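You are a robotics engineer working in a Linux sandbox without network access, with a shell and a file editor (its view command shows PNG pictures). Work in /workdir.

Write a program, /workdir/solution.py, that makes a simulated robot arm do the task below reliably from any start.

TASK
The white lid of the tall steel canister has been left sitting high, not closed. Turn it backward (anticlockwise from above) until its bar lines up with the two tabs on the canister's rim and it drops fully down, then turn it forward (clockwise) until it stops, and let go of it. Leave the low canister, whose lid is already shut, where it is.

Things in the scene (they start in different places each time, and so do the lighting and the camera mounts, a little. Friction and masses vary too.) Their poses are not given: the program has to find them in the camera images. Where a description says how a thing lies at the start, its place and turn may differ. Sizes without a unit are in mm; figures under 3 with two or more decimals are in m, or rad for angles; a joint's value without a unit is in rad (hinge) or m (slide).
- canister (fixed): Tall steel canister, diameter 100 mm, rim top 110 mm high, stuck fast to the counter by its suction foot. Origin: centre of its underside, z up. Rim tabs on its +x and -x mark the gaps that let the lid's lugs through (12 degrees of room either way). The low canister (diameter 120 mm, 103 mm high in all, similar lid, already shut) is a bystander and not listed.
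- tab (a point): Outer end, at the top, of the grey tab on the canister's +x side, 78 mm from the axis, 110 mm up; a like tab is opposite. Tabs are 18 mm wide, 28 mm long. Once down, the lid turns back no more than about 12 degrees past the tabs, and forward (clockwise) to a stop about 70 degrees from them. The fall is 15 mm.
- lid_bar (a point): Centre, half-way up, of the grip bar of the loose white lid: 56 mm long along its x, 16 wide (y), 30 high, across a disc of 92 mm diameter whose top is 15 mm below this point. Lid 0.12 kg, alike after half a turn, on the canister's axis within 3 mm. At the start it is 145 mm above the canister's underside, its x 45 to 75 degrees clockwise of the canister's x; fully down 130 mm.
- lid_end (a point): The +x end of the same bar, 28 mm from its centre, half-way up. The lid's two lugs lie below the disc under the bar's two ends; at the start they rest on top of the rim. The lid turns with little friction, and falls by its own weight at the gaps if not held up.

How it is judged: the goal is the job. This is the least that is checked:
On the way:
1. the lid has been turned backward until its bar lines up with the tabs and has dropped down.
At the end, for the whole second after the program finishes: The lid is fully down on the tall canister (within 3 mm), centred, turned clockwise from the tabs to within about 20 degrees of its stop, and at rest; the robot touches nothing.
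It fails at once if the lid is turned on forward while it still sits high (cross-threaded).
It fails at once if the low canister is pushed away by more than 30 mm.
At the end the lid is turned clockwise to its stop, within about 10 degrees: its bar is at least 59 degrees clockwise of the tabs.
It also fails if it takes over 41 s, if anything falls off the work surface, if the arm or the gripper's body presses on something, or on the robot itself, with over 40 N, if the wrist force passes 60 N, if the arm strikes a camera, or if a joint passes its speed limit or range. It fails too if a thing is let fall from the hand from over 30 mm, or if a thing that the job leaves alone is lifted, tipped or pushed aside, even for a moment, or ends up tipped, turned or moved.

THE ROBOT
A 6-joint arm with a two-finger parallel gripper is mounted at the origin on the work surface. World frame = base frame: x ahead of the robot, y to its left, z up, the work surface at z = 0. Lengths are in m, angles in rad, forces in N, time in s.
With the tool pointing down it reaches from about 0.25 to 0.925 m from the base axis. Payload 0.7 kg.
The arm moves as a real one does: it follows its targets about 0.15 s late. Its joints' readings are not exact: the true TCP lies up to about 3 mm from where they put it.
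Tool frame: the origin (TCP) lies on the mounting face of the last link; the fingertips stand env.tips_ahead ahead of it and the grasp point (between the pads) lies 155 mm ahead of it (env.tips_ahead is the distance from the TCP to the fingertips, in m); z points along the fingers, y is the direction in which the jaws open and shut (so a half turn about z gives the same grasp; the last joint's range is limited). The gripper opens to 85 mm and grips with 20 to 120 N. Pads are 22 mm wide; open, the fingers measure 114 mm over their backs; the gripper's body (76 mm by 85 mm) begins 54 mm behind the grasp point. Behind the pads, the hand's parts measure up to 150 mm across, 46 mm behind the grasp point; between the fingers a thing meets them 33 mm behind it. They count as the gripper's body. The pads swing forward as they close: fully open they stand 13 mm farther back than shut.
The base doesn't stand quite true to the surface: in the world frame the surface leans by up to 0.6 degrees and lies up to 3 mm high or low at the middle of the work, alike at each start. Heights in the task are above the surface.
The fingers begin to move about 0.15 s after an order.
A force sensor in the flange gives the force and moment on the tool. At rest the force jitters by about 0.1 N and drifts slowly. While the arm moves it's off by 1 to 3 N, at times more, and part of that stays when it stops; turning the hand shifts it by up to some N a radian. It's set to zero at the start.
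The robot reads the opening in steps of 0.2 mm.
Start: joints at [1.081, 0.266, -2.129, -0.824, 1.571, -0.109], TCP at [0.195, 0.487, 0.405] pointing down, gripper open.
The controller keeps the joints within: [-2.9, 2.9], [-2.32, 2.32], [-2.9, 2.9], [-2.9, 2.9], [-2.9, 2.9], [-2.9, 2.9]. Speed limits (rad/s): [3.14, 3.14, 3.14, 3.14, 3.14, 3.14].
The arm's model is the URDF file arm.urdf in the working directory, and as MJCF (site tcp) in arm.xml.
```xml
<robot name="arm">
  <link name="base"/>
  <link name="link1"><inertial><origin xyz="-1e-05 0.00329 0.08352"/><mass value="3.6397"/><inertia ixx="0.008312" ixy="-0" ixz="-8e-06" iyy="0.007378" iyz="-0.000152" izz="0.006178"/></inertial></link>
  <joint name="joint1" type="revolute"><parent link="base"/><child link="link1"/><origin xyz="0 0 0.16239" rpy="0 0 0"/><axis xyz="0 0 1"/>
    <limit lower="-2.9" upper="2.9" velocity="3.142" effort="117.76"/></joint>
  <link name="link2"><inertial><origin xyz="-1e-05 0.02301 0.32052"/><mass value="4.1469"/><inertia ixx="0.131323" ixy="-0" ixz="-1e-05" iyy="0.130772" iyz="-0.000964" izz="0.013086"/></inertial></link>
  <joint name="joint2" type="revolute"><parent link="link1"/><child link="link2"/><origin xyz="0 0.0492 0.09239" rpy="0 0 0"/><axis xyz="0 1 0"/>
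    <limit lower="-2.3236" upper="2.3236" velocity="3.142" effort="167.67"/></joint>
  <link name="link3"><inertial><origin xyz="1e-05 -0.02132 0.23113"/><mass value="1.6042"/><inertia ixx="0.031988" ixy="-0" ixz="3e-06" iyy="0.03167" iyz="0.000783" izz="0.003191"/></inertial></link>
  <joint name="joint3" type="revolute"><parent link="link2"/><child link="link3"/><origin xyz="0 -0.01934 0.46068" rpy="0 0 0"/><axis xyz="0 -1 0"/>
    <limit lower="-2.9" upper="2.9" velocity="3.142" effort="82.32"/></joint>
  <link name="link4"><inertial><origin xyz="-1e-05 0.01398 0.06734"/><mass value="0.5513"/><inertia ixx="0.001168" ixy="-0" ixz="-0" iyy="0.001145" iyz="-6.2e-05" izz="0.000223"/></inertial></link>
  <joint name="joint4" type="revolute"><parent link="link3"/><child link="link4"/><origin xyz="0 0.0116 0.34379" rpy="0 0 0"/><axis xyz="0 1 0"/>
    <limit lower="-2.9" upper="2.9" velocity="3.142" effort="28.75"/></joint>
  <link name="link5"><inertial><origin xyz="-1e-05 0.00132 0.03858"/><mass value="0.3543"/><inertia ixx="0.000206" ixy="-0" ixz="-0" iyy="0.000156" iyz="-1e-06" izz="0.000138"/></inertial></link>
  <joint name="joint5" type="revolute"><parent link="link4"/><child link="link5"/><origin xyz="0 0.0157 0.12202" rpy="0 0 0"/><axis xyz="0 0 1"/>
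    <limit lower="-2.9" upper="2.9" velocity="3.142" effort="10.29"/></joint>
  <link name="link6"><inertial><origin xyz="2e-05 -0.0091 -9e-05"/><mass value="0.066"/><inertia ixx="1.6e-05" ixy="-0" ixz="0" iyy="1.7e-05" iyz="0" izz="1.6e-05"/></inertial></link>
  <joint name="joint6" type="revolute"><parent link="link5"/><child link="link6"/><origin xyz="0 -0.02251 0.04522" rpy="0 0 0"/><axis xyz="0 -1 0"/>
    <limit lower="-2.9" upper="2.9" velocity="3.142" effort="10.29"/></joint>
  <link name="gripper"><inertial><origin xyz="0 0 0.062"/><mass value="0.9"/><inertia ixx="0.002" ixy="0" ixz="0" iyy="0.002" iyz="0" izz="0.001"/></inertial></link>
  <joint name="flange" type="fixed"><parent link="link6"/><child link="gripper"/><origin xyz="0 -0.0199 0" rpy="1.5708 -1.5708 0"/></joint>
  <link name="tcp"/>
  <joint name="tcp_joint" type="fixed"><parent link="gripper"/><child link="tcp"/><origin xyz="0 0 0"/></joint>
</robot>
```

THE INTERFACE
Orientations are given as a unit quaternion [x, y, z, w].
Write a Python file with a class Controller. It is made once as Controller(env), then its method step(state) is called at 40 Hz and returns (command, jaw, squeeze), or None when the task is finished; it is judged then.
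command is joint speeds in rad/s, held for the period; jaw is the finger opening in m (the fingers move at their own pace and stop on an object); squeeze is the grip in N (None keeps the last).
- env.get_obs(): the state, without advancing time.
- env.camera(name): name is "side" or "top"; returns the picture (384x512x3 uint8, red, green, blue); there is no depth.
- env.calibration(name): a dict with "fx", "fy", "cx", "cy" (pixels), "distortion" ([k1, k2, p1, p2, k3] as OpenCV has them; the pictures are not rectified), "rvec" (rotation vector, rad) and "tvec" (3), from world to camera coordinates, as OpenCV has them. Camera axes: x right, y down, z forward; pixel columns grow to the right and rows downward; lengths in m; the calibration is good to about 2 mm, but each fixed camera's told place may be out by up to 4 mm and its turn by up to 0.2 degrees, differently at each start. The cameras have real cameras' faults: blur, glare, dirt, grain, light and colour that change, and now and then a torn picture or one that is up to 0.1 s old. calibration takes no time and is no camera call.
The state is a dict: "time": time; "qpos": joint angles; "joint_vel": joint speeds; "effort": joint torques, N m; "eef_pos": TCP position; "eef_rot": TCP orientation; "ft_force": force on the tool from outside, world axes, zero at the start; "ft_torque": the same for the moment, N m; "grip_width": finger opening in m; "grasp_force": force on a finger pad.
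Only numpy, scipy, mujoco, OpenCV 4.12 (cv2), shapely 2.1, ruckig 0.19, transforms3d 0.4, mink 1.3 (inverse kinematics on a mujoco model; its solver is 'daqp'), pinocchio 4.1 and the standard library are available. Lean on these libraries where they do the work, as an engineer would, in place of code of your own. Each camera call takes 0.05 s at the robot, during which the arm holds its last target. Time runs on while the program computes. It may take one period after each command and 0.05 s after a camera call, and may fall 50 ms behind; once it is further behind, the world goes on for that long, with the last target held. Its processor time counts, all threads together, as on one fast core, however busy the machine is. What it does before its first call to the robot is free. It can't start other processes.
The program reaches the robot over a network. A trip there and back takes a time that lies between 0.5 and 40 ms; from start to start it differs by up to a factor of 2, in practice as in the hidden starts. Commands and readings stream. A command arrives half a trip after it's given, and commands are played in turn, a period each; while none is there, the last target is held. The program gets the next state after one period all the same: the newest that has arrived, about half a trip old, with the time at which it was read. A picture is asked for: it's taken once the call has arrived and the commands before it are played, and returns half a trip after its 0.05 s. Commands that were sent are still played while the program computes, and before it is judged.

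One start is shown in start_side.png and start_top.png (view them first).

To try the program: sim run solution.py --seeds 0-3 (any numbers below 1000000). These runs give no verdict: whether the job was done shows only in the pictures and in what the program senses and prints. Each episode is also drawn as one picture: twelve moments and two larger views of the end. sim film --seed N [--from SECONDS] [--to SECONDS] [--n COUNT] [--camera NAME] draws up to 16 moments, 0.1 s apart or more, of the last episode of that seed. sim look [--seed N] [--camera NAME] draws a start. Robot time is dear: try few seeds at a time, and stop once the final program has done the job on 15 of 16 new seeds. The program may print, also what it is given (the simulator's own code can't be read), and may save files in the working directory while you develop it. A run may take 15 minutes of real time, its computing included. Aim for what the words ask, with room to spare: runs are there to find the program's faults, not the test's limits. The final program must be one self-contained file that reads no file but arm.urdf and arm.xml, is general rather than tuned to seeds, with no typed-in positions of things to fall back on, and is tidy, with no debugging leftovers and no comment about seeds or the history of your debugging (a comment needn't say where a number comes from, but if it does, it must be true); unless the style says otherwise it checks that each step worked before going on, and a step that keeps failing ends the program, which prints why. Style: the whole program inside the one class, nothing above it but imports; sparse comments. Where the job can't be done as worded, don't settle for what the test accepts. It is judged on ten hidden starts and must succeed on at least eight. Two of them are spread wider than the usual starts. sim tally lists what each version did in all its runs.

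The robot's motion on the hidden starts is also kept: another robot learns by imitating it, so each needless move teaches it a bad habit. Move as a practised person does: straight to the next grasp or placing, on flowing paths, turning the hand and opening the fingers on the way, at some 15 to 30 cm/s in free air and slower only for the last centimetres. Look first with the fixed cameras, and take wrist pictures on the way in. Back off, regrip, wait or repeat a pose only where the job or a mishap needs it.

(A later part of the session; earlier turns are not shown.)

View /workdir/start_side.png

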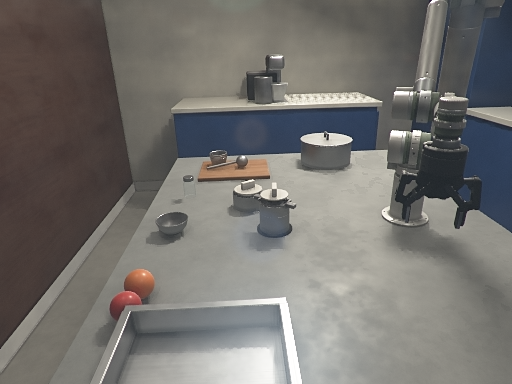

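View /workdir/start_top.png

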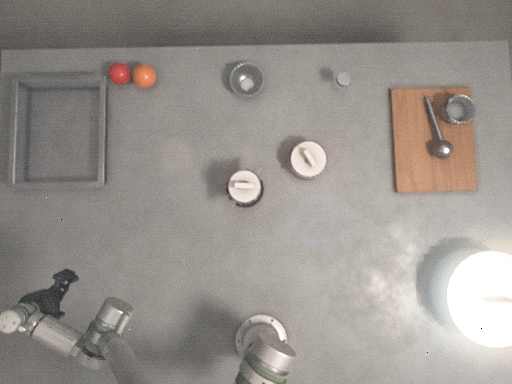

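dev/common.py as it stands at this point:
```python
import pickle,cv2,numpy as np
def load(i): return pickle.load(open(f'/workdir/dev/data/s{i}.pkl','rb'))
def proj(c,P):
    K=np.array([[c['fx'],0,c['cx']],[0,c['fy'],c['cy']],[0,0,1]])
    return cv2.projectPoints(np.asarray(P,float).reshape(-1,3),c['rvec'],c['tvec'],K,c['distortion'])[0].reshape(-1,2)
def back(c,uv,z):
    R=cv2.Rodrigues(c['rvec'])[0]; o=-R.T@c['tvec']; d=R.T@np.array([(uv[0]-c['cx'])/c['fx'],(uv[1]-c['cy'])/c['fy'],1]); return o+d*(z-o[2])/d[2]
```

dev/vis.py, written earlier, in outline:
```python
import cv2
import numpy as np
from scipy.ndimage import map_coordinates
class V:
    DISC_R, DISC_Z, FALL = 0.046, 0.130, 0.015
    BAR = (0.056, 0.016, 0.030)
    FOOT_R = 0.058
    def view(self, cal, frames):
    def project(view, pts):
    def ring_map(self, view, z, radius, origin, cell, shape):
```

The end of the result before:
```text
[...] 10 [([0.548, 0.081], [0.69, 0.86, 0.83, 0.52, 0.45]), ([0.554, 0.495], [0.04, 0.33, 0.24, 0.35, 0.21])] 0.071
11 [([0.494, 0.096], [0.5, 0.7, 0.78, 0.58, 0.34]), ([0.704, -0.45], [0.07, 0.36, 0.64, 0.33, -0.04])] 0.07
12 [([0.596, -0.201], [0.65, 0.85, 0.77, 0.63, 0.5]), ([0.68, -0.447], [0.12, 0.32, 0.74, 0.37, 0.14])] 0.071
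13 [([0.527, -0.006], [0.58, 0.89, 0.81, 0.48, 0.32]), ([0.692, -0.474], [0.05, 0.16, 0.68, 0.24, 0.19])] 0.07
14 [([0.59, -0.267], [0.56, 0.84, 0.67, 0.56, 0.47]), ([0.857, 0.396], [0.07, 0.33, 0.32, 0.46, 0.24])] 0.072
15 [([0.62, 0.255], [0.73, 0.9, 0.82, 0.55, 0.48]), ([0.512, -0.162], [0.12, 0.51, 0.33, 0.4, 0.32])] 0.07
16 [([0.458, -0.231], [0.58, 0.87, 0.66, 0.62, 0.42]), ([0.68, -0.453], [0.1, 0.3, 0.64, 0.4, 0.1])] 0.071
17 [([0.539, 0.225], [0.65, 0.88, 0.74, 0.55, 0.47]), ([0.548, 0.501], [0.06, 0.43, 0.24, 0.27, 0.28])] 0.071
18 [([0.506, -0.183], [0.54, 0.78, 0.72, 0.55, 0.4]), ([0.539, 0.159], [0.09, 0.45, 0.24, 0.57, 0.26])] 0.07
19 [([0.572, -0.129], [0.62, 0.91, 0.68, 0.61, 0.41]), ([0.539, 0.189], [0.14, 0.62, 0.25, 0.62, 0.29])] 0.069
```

```bash
cd /workdir/dev; cat >> vis.py <<'E'

    @staticmethod
    def sample(img, uv):
        flat = uv.reshape(-1, uv.shape[-2], 2).astype(np.float32)
        return cv2.remap(img, flat, None, cv2.INTER_LINEAR).reshape(*uv.shape[:-1], -1)

    def slope(self, view, uv):
        """Colour gradient across polylines of pixels."""
        t = np.gradient(uv, axis=-2)
        t /= np.linalg.norm(t, axis=-1, keepdims=True) + 1e-9
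        gx, gy = (self.sample(g, uv) for g in view["grad"])
        return gx * t[..., 1:] - gy * t[..., :1]

    def disc_pixel(self, view, centre, reach):
        a = np.linspace(0, 2 * np.pi, 72, endpoint=False)
        rim = self.project(view, centre + self.DISC_R * np.c_[np.cos(a), np.sin(a), 0 * a])
        best = np.zeros(2)
        for span, n in ((reach, 2 * reach + 1), (1, 11)):
            s = np.linspace(-span, span, n)
            shifts = best + np.stack(np.meshgrid(s, s), -1).reshape(-1, 2)
            g = self.slope(view, rim + shifts[:, None]).mean(-1)
            best = shifts[(g / (np.abs(g) + 0.1)).mean(-1).argmax()]
        return best

    def box_edges(self, view, centre, yaws, lo, hi, shift):
        """Edge strength of a box turned about the axis through centre, for each yaw."""
        c, s = np.cos(yaws), np.sin(yaws)
        R = np.array([[c, -s, 0 * c], [s, c, 0 * c], [0 * c, 0 * c, 1 + 0 * c]]).transpose(2, 0, 1)
        eye = (view["eye"] - centre) @ R
        ends = np.array([lo, hi])
        facing = np.stack([eye < ends[0], eye > ends[1]])
        total = 0
        for k in range(3):
            m, n = (k + 1) % 3, (k + 2) % 3
            for i in (0, 1):
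                for j in (0, 1):
                    pts = np.empty((10, 3))
                    pts[:, k] = lo[k] + (hi[k] - lo[k]) * np.linspace(0.1, 0.9, 10)
                    pts[:, m], pts[:, n] = ends[i, m], ends[j, n]
                    uv = self.project(view, centre + pts @ R.transpose(0, 2, 1))
                    length = np.linalg.norm(uv[:, -1] - uv[:, 0], axis=-1)
                    g = np.linalg.norm(self.slope(view, uv + shift[:, None, None]).mean(-2), axis=-1)
                    total = total + (facing[i, :, m] | facing[j, :, n]) * length * g / (g + 0.06)
        return total
E
sed -i 's/grad = np.dstack(\[\(.*\)\])$/grad = [\1]/' vis.py
cat > v2.py <<'E'
from common import *
from vis import V
import time,sys
import matplotlib; matplotlib.use('Agg'); import matplotlib.pyplot as plt
from scipy.optimize import least_squares
v=V()
fig,ax=plt.subplots(10,4,figsize=(20,20)); ax=ax.ravel()
for i in range(20):
    d=load(i); t=time.process_time()
    vs=top,side=[v.view(d['cal'][n],d[n]) for n in('top','side')]
    c=np.r_[v.coarse(top,side)[0][0],.13]
    sh=[v.disc_pixel(top,c,2),v.disc_pixel(side,c,6)]
    px=[v.project(w,c)+s for w,s in zip(vs,sh)]
    f=lambda p:np.r_[np.concatenate([v.project(w,p)-u for w,u in zip(vs,px)]),(p[2]-.13)/.003]
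    p=least_squares(f,c,x_scale=.01).x
    yaws=np.radians(np.arange(-180,0,2.))
    g=np.array([[x,y] for x in(-.6,0,.6) for y in(-.6,0,.6)])
    B=[v.box_edges(w,c,yaws,(-.028,-.008,0),(.028,.008,.03),s+g).max(0) for w,s in zip(vs,sh)]
    yt=np.radians(np.arange(-90,90,2.))
    T=[(v.box_edges(w,c,yt,(.055,-.009,-.029),(.078,.009,-.02),s+g)+v.box_edges(w,c,yt+np.pi,(.055,-.009,-.029),(.078,.009,-.02),s+g)).max(0) for w,s in zip(vs,sh)]
    b=np.degrees(yaws[sum(B).argmax()]); tb=np.degrees(yt[sum(T).argmax()])
    print(i,np.round(p,4),np.round(sh,1).tolist(),'bar',[round(np.degrees(yaws[x.argmax()])) for x in B],round(b),'tab',[round(np.degrees(yt[x.argmax()])) for x in T],round(tb),'diff',round(tb-b),round(time.process_time()-t,3))
    for x in B+[sum(B)]: ax[2*i].plot(np.degrees(yaws),x-x.min())
    for x in T+[sum(T)]: ax[2*i+1].plot(np.degrees(yt),x-x.min())
    ax[2*i].set_title(f'{i} bar');ax[2*i+1].set_title(f'{i} tab')
plt.tight_layout();plt.savefig('/tmp/p.png',dpi=90)
E
python3 v2.py
```

```text
Traceback (most recent call last):
  File "/workdir/dev/v2.py", line 4, in <module>
    import matplotlib; matplotlib.use('Agg'); import matplotlib.pyplot as plt
    ^^^^^^^^^^^^^^^^^
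ModuleNotFoundError: No module named 'matplotlib'
```

```bash
cd /workdir/dev; cat >> common.py <<'E'
COL=[(200,0,0),(0,150,0),(0,0,220),(0,140,220),(160,0,160),(0,0,0)]
def plot(x,ys,title='',w=480,h=190):
    im=np.full((h,w,3),255,np.uint8); x=np.asarray(x,float); lo=min(np.min(y) for y in ys); hi=max(np.max(y) for y in ys)+1e-9
    X=lambda x:45+(x-x0)/(x1-x0)*(w-50); x0,x1=x.min(),x.max(); Y=lambda y:h-16-(y-lo)/(hi-lo)*(h-32)
    for a,b,ver in((x0,x1,1),(lo,hi,0)):
        st=10**np.floor(np.log10((b-a)/3)); st*= 5 if (b-a)/st>20 else 2 if (b-a)/st>9 else 1
        for t in np.arange(np.ceil(a/st),b/st)*st:
            if ver: cv2.line(im,(int(X(t)),0),(int(X(t)),h-14),(225,)*3); cv2.putText(im,'%g'%round(t,5),(int(X(t))-8,h-3),0,.35,(0,0,0))
            else: cv2.line(im,(45,int(Y(t))),(w,int(Y(t))),(225,)*3); cv2.putText(im,'%g'%round(t,5),(2,int(Y(t))+3),0,.35,(0,0,0))
    for y,c in zip(ys,COL): cv2.polylines(im,[np.c_[X(x),Y(np.asarray(y))].round().astype(np.int32)],False,c,1,cv2.LINE_AA)
    cv2.putText(im,title,(50,12),0,.45,(0,0,0)); return im
def grid(T,n,f):
    T=T+[T[0]*0]*(-len(T)%n); cv2.imwrite(f,np.vstack([np.hstack(T[i:i+n]) for i in range(0,len(T),n)]))
E
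python3 - <<'E'
s=open('v2.py').read()
s=s.replace("import matplotlib; matplotlib.use('Agg'); import matplotlib.pyplot as plt\n","").replace("fig,ax=plt.subplots(10,4,figsize=(20,20)); ax=ax.ravel()","TT=[]")
s=s[:s.index("    for x in B+")]+"""    TT+=[plot(np.degrees(yaws),[x-x.min() for x in B+[sum(B)]],f'{i} bar'),plot(np.degrees(yt),[x-x.min() for x in T+[sum(T)]],f'{i} tab')]
grid(TT,4,'/tmp/p.png')
"""
open('v2.py','w').write(s)
E
python3 v2.py
```

View /tmp/p.png

```text
0 [0.5231 0.2627 0.1304] [[-0.6, -0.6], [1.2, 0.2]] bar [-86, -92] -88 tab [-38, -36] -38 diff 50 0.137
1 [ 0.6119 -0.1057  0.1301] [[0.2, 0.0], [-0.6, -0.2]] bar [-30, -8] -30 tab [6, 40] 34 diff 64 0.129
2 [0.4581 0.2473 0.1288] [[-0.2, 0.2], [-0.2, 1.0]] bar [-100, -94] -98 tab [-32, -34] -32 diff 66 0.122
3 [ 0.5673 -0.1471  0.1306] [[0.0, 0.4], [0.6, -0.4]] bar [-54, -24] -54 tab [6, 20] 6 diff 60 0.122
4 [0.5895 0.1595 0.1291] [[0.0, -0.2], [-1.4, 0.6]] bar [-100, -100] -100 tab [-32, -34] -34 diff 66 0.131
5 [ 0.555  -0.2339  0.1292] [[0.0, 0.0], [-0.6, 0.6]] bar [-76, -72] -74 tab [-18, -34] -18 diff 56 0.125
6 [0.5957 0.1548 0.1309] [[0.2, 0.2], [0.0, -0.8]] bar [-82, -90] -84 tab [14, -12] -12 diff 72 0.123
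7 [ 0.4939 -0.0318  0.1296] [[0.6, -0.2], [-1.8, 0.0]] bar [-86, -8] -86 tab [-24, -22] -24 diff 62 0.125
8 [0.4795 0.2232 0.133 ] [[0.0, 0.2], [1.4, -2.2]] bar [-44, -36] -44 tab [8, 22] 22 diff 66 0.126
9 [ 0.5776 -0.0224  0.1275] [[-0.2, 0.0], [0.4, 2.0]] bar [-52, -34] -52 tab [22, 22] 22 diff 74 0.13
10 [0.5505 0.0829 0.1289] [[-0.4, -1.0], [-0.6, 1.0]] bar [-84, -138] -84 tab [-28, -28] -28 diff 56 0.131
11 [0.4986 0.0939 0.1309] [[0.4, -0.4], [-2.8, -1.0]] bar [-90, -96] -92 tab [-36, -36] -36 diff 56 0.153
12 [ 0.599  -0.2023  0.1302] [[0.4, -0.4], [-1.6, -0.4]] bar [-98, -132] -98 tab [-26, -24] -26 diff 72 0.146
13 [ 0.528  -0.0051  0.1308] [[-0.4, -0.8], [0.2, -0.4]] bar [-92, -92] -92 tab [-20, -20] -20 diff 72 0.138
14 [ 0.5901 -0.2659  0.13  ] [[-0.4, 0.4], [-0.6, 0.0]] bar [-26, -12] -24 tab [26, 30] 26 diff 50 0.128
15 [0.6184 0.2551 0.1307] [[-0.2, 0.2], [0.8, -0.4]] bar [-90, -98] -92 tab [-38, -32] -36 diff 56 0.131
16 [ 0.4596 -0.2302  0.1303] [[-0.4, 0.2], [-1.4, -0.2]] bar [-80, -80] -80 tab [-10, -14] -10 diff 70 0.129
17 [0.5416 0.2219 0.1328] [[0.4, -0.2], [-1.8, -2.4]] bar [-80, -88] -84 tab [-12, -10] -12 diff 72 0.124
18 [ 0.5072 -0.1821  0.1285] [[-0.2, -0.4], [-0.2, 1.2]] bar [-134, -96] -94 tab [-34, -38] -34 diff 60 0.126
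19 [ 0.5728 -0.1293  0.131 ] [[0.0, 0.0], [-0.6, -0.8]] bar [-100, -100] -100 tab [-34, -36] -34 diff 66 0.124
```

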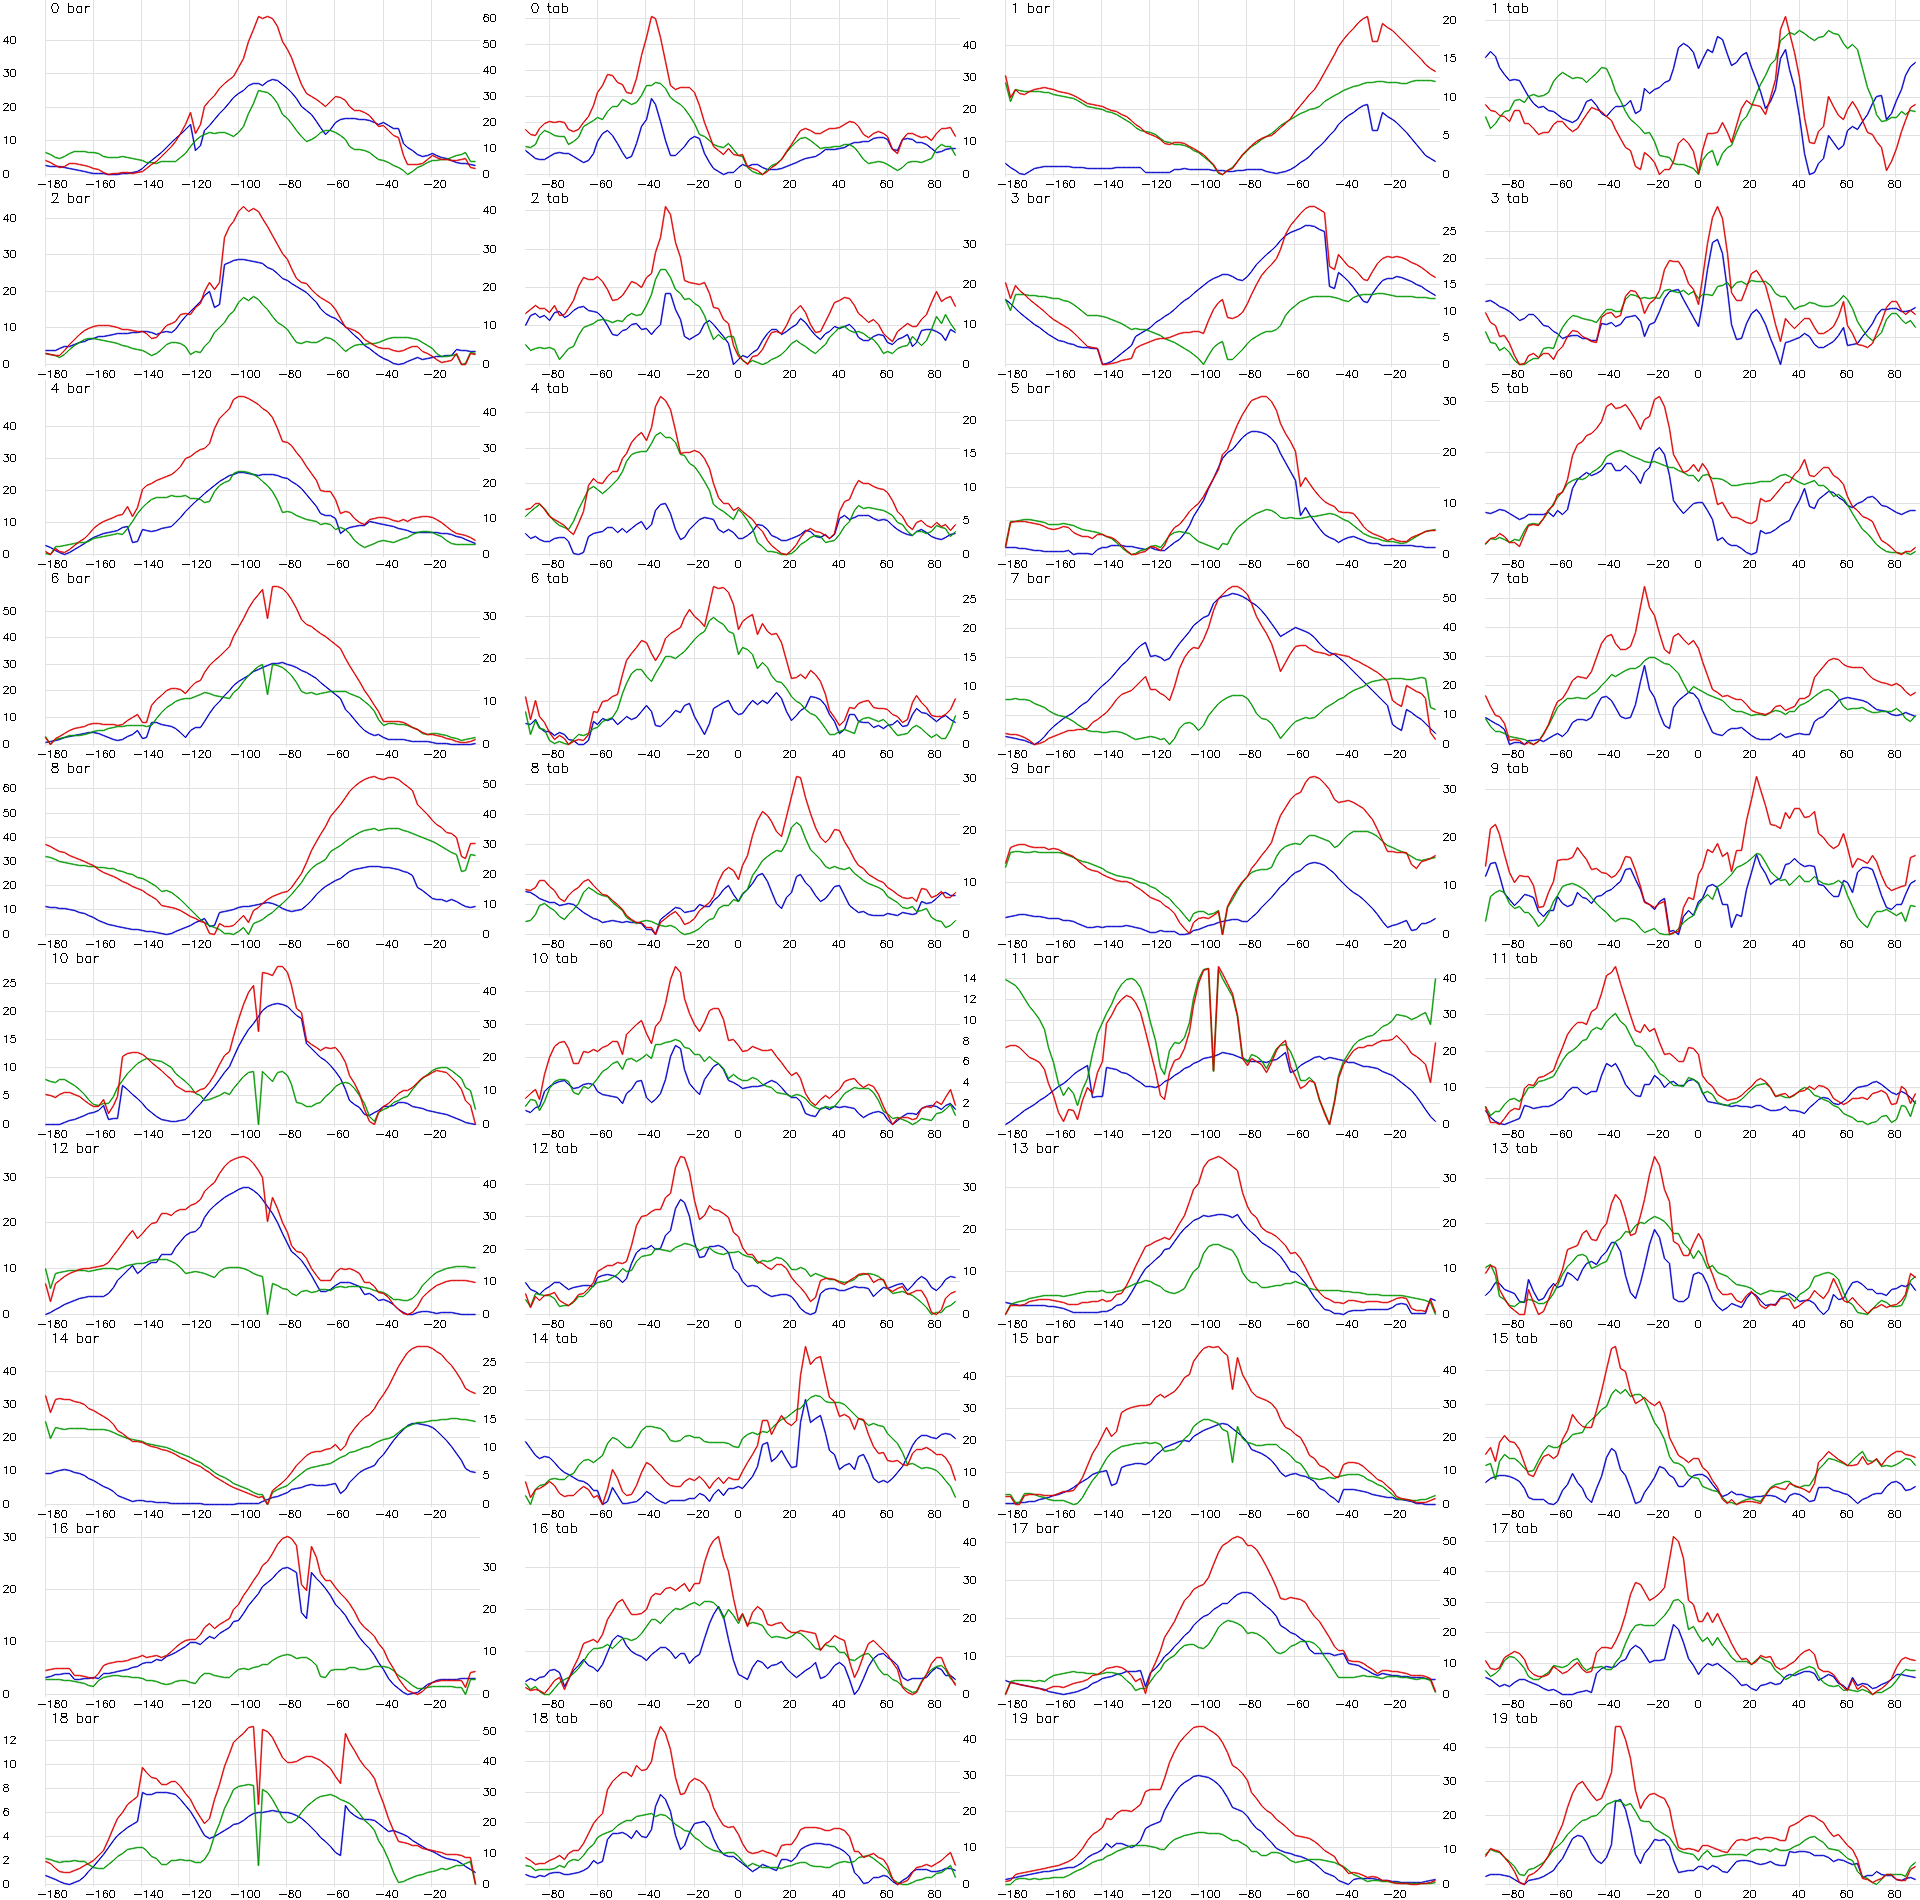

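```bash
cd /workdir/dev; python3 - <<'E'
s=open('vis.py').read()
s=s[:s.index("    def slope")]+'''    def slope(self, view, uv):
        """Colour gradient across and along polylines of pixels."""
        t = np.gradient(uv, axis=-2)
        t /= np.linalg.norm(t, axis=-1, keepdims=True) + 1e-9
        gx, gy = (self.sample(g, uv) for g in view["grad"])
        return gx * t[..., 1:] - gy * t[..., :1], gx * t[..., :1] + gy * t[..., 1:]

    def disc_pixel(self, view, centre, reach):
        a = np.linspace(0, 2 * np.pi, 72, endpoint=False)
        rim = self.project(view, centre + self.DISC_R * np.c_[np.cos(a), np.sin(a), 0 * a])
        best = np.zeros(2)
        for span, n in ((reach, 2 * reach + 1), (1, 11)):
            s = np.linspace(-span, span, n)
            shifts = best + np.stack(np.meshgrid(s, s), -1).reshape(-1, 2)
            g = self.slope(view, rim + shifts[:, None])[0].mean(-1)
            best = shifts[(g / (np.abs(g) + 0.1)).mean(-1).argmax()]
        return best
    S0=.04; KT=3; 
    def box_edges(self, view, centre, yaws, lo, hi, shift):
        """Edge strength of a box turned about the axis through centre, for each yaw."""
        c, s = np.cos(yaws), np.sin(yaws)
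        R = np.array([[c, -s, 0 * c], [s, c, 0 * c], [0 * c, 0 * c, 1 + 0 * c]]).transpose(2, 0, 1)
        eye = (view["eye"] - centre) @ R
        ends = np.array([lo, hi])
        facing = np.clip(np.stack([ends[0] - eye, eye - ends[1]]) / 0.2, 0, 1)
        total = 0
        for k in range(3):
            m, n = (k + 1) % 3, (k + 2) % 3
            for i in (0, 1):
                for j in (0, 1):
                    seen = np.maximum(facing[i, :, m], facing[j, :, n])
                    if not seen.any(): continue
                    pts = np.empty((10, 3))
                    pts[:, k] = lo[k] + (hi[k] - lo[k]) * np.linspace(0.1, 0.9, 10)
                    pts[:, m], pts[:, n] = ends[i, m], ends[j, n]
                    uv = self.project(view, centre + pts @ R.transpose(0, 2, 1))
                    length = np.linalg.norm(uv[:, -1] - uv[:, 0], axis=-1)
                    across, along = self.slope(view, uv + shift[:, None, None])
                    g = np.linalg.norm(across.mean(-2), axis=-1)
                    rough = np.sqrt((across.var(-2) + self.KT * along.mean(-2) ** 2).sum(-1))
                    total = total + seen * length * (g / (g + rough + self.S0)-.25)
        return total
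'''
open('vis.py','w').write(s)
s=open('v2.py').read()
s=s.replace("TT=[]","TT=[];OV=[]").replace("grid(TT","""    for nm,w,s_ in zip(('top','side'),vs,sh):
        cal=d['cal'][nm];K = np.array([[cal["fx"], 0, cal["cx"]], [0, cal["fy"], cal["cy"]], [0, 0, 1]])
        im=cv2.undistort(np.mean(d[nm],0).astype(np.uint8),K,cal['distortion'])[:,:,::-1]
        u=(v.project(w,c)+s_).astype(int)-32; cr=cv2.resize(im[u[1]:u[1]+64,u[0]:u[0]+64],None,fx=4,fy=4,interpolation=cv2.INTER_CUBIC)
        for yw,x0,x1,hw,z in((b,-.028,.028,.008,.03),(tb,.05,.078,.009,-.02),(tb+180,.05,.078,.009,-.02)):
            a=np.radians(yw);R=np.array([[np.cos(a),-np.sin(a),0],[np.sin(a),np.cos(a),0],[0,0,1]])
            q=v.project(w,c+np.array([[x0,-hw,z],[x1,-hw,z],[x1,hw,z],[x0,hw,z]])@R.T)+s_
            cv2.polylines(cr,[np.round((q-u+.5)*4-.5).astype(np.int32)],True,(0,0,255),1)
        cv2.putText(cr,str(i),(2,20),0,.7,(0,0,255),2);OV.append(cr)
grid(OV,8,'/tmp/ov.png')
grid(TT""")
open('v2.py','w').write(s)
E
python3 v2.py
```

View /tmp/p.png

View /tmp/ov.png

```text
0 [0.5231 0.2627 0.1304] [[-0.6, -0.6], [1.2, 0.2]] bar [-86, -88] -88 tab [-38, -38] -38 diff 50 0.187
1 [ 0.6119 -0.1057  0.1301] [[0.2, 0.0], [-0.6, -0.2]] bar [-30, -30] -30 tab [-8, 38] 34 diff 64 0.177
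2 [0.4581 0.2473 0.1288] [[-0.2, 0.2], [-0.2, 1.0]] bar [-98, -94] -94 tab [-30, -32] -30 diff 64 0.169
3 [ 0.5673 -0.1471  0.1306] [[0.0, 0.4], [0.6, -0.4]] bar [-56, -54] -56 tab [6, 8] 6 diff 62 0.171
4 [0.5895 0.1595 0.1291] [[0.0, -0.2], [-1.4, 0.6]] bar [-96, -98] -96 tab [40, -34] -34 diff 62 0.171
5 [ 0.555  -0.2339  0.1292] [[0.0, 0.0], [-0.6, 0.6]] bar [-78, -74] -78 tab [-18, -20] -18 diff 60 0.174
6 [0.5957 0.1548 0.1309] [[0.2, 0.2], [0.0, -0.8]] bar [-84, -84] -84 tab [14, -12] -12 diff 72 0.175
7 [ 0.4939 -0.0318  0.1296] [[0.6, -0.2], [-1.8, 0.0]] bar [-90, -86] -90 tab [-22, -20] -22 diff 68 0.164
8 [0.4795 0.2232 0.133 ] [[0.0, 0.2], [1.4, -2.2]] bar [-46, -46] -46 tab [8, 22] 24 diff 70 0.176
9 [ 0.5776 -0.0224  0.1275] [[-0.2, 0.0], [0.4, 2.0]] bar [-52, -54] -52 tab [22, 22] 22 diff 74 0.172
10 [0.5505 0.0829 0.1289] [[-0.4, -1.0], [-0.6, 1.0]] bar [-84, -82] -82 tab [-28, -28] -28 diff 54 0.161
11 [0.4986 0.0939 0.1309] [[0.4, -0.4], [-2.8, -1.0]] bar [-94, -98] -98 tab [-38, -36] -38 diff 60 0.172
12 [ 0.599  -0.2023  0.1302] [[0.4, -0.4], [-1.6, -0.4]] bar [-96, -96] -96 tab [-24, -24] -24 diff 72 0.18
13 [ 0.528  -0.0051  0.1308] [[-0.4, -0.8], [0.2, -0.4]] bar [-92, -94] -92 tab [-20, -18] -20 diff 72 0.167
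14 [ 0.5901 -0.2659  0.13  ] [[-0.4, 0.4], [-0.6, 0.0]] bar [-26, -24] -26 tab [26, 30] 26 diff 52 0.174
15 [0.6184 0.2551 0.1307] [[-0.2, 0.2], [0.8, -0.4]] bar [-94, -96] -94 tab [-38, -36] -38 diff 56 0.168
16 [ 0.4596 -0.2302  0.1303] [[-0.4, 0.2], [-1.4, -0.2]] bar [-86, -82] -84 tab [-10, -22] -10 diff 74 0.172
17 [0.5416 0.2219 0.1328] [[0.4, -0.2], [-1.8, -2.4]] bar [-82, -84] -82 tab [-12, -12] -12 diff 70 0.168
18 [ 0.5072 -0.1821  0.1285] [[-0.2, -0.4], [-0.2, 1.2]] bar [-80, -88] -86 tab [-34, -34] -34 diff 52 0.164
19 [ 0.5728 -0.1293  0.131 ] [[0.0, 0.0], [-0.6, -0.8]] bar [-98, -96] -98 tab [-34, -36] -34 diff 64 0.163
```

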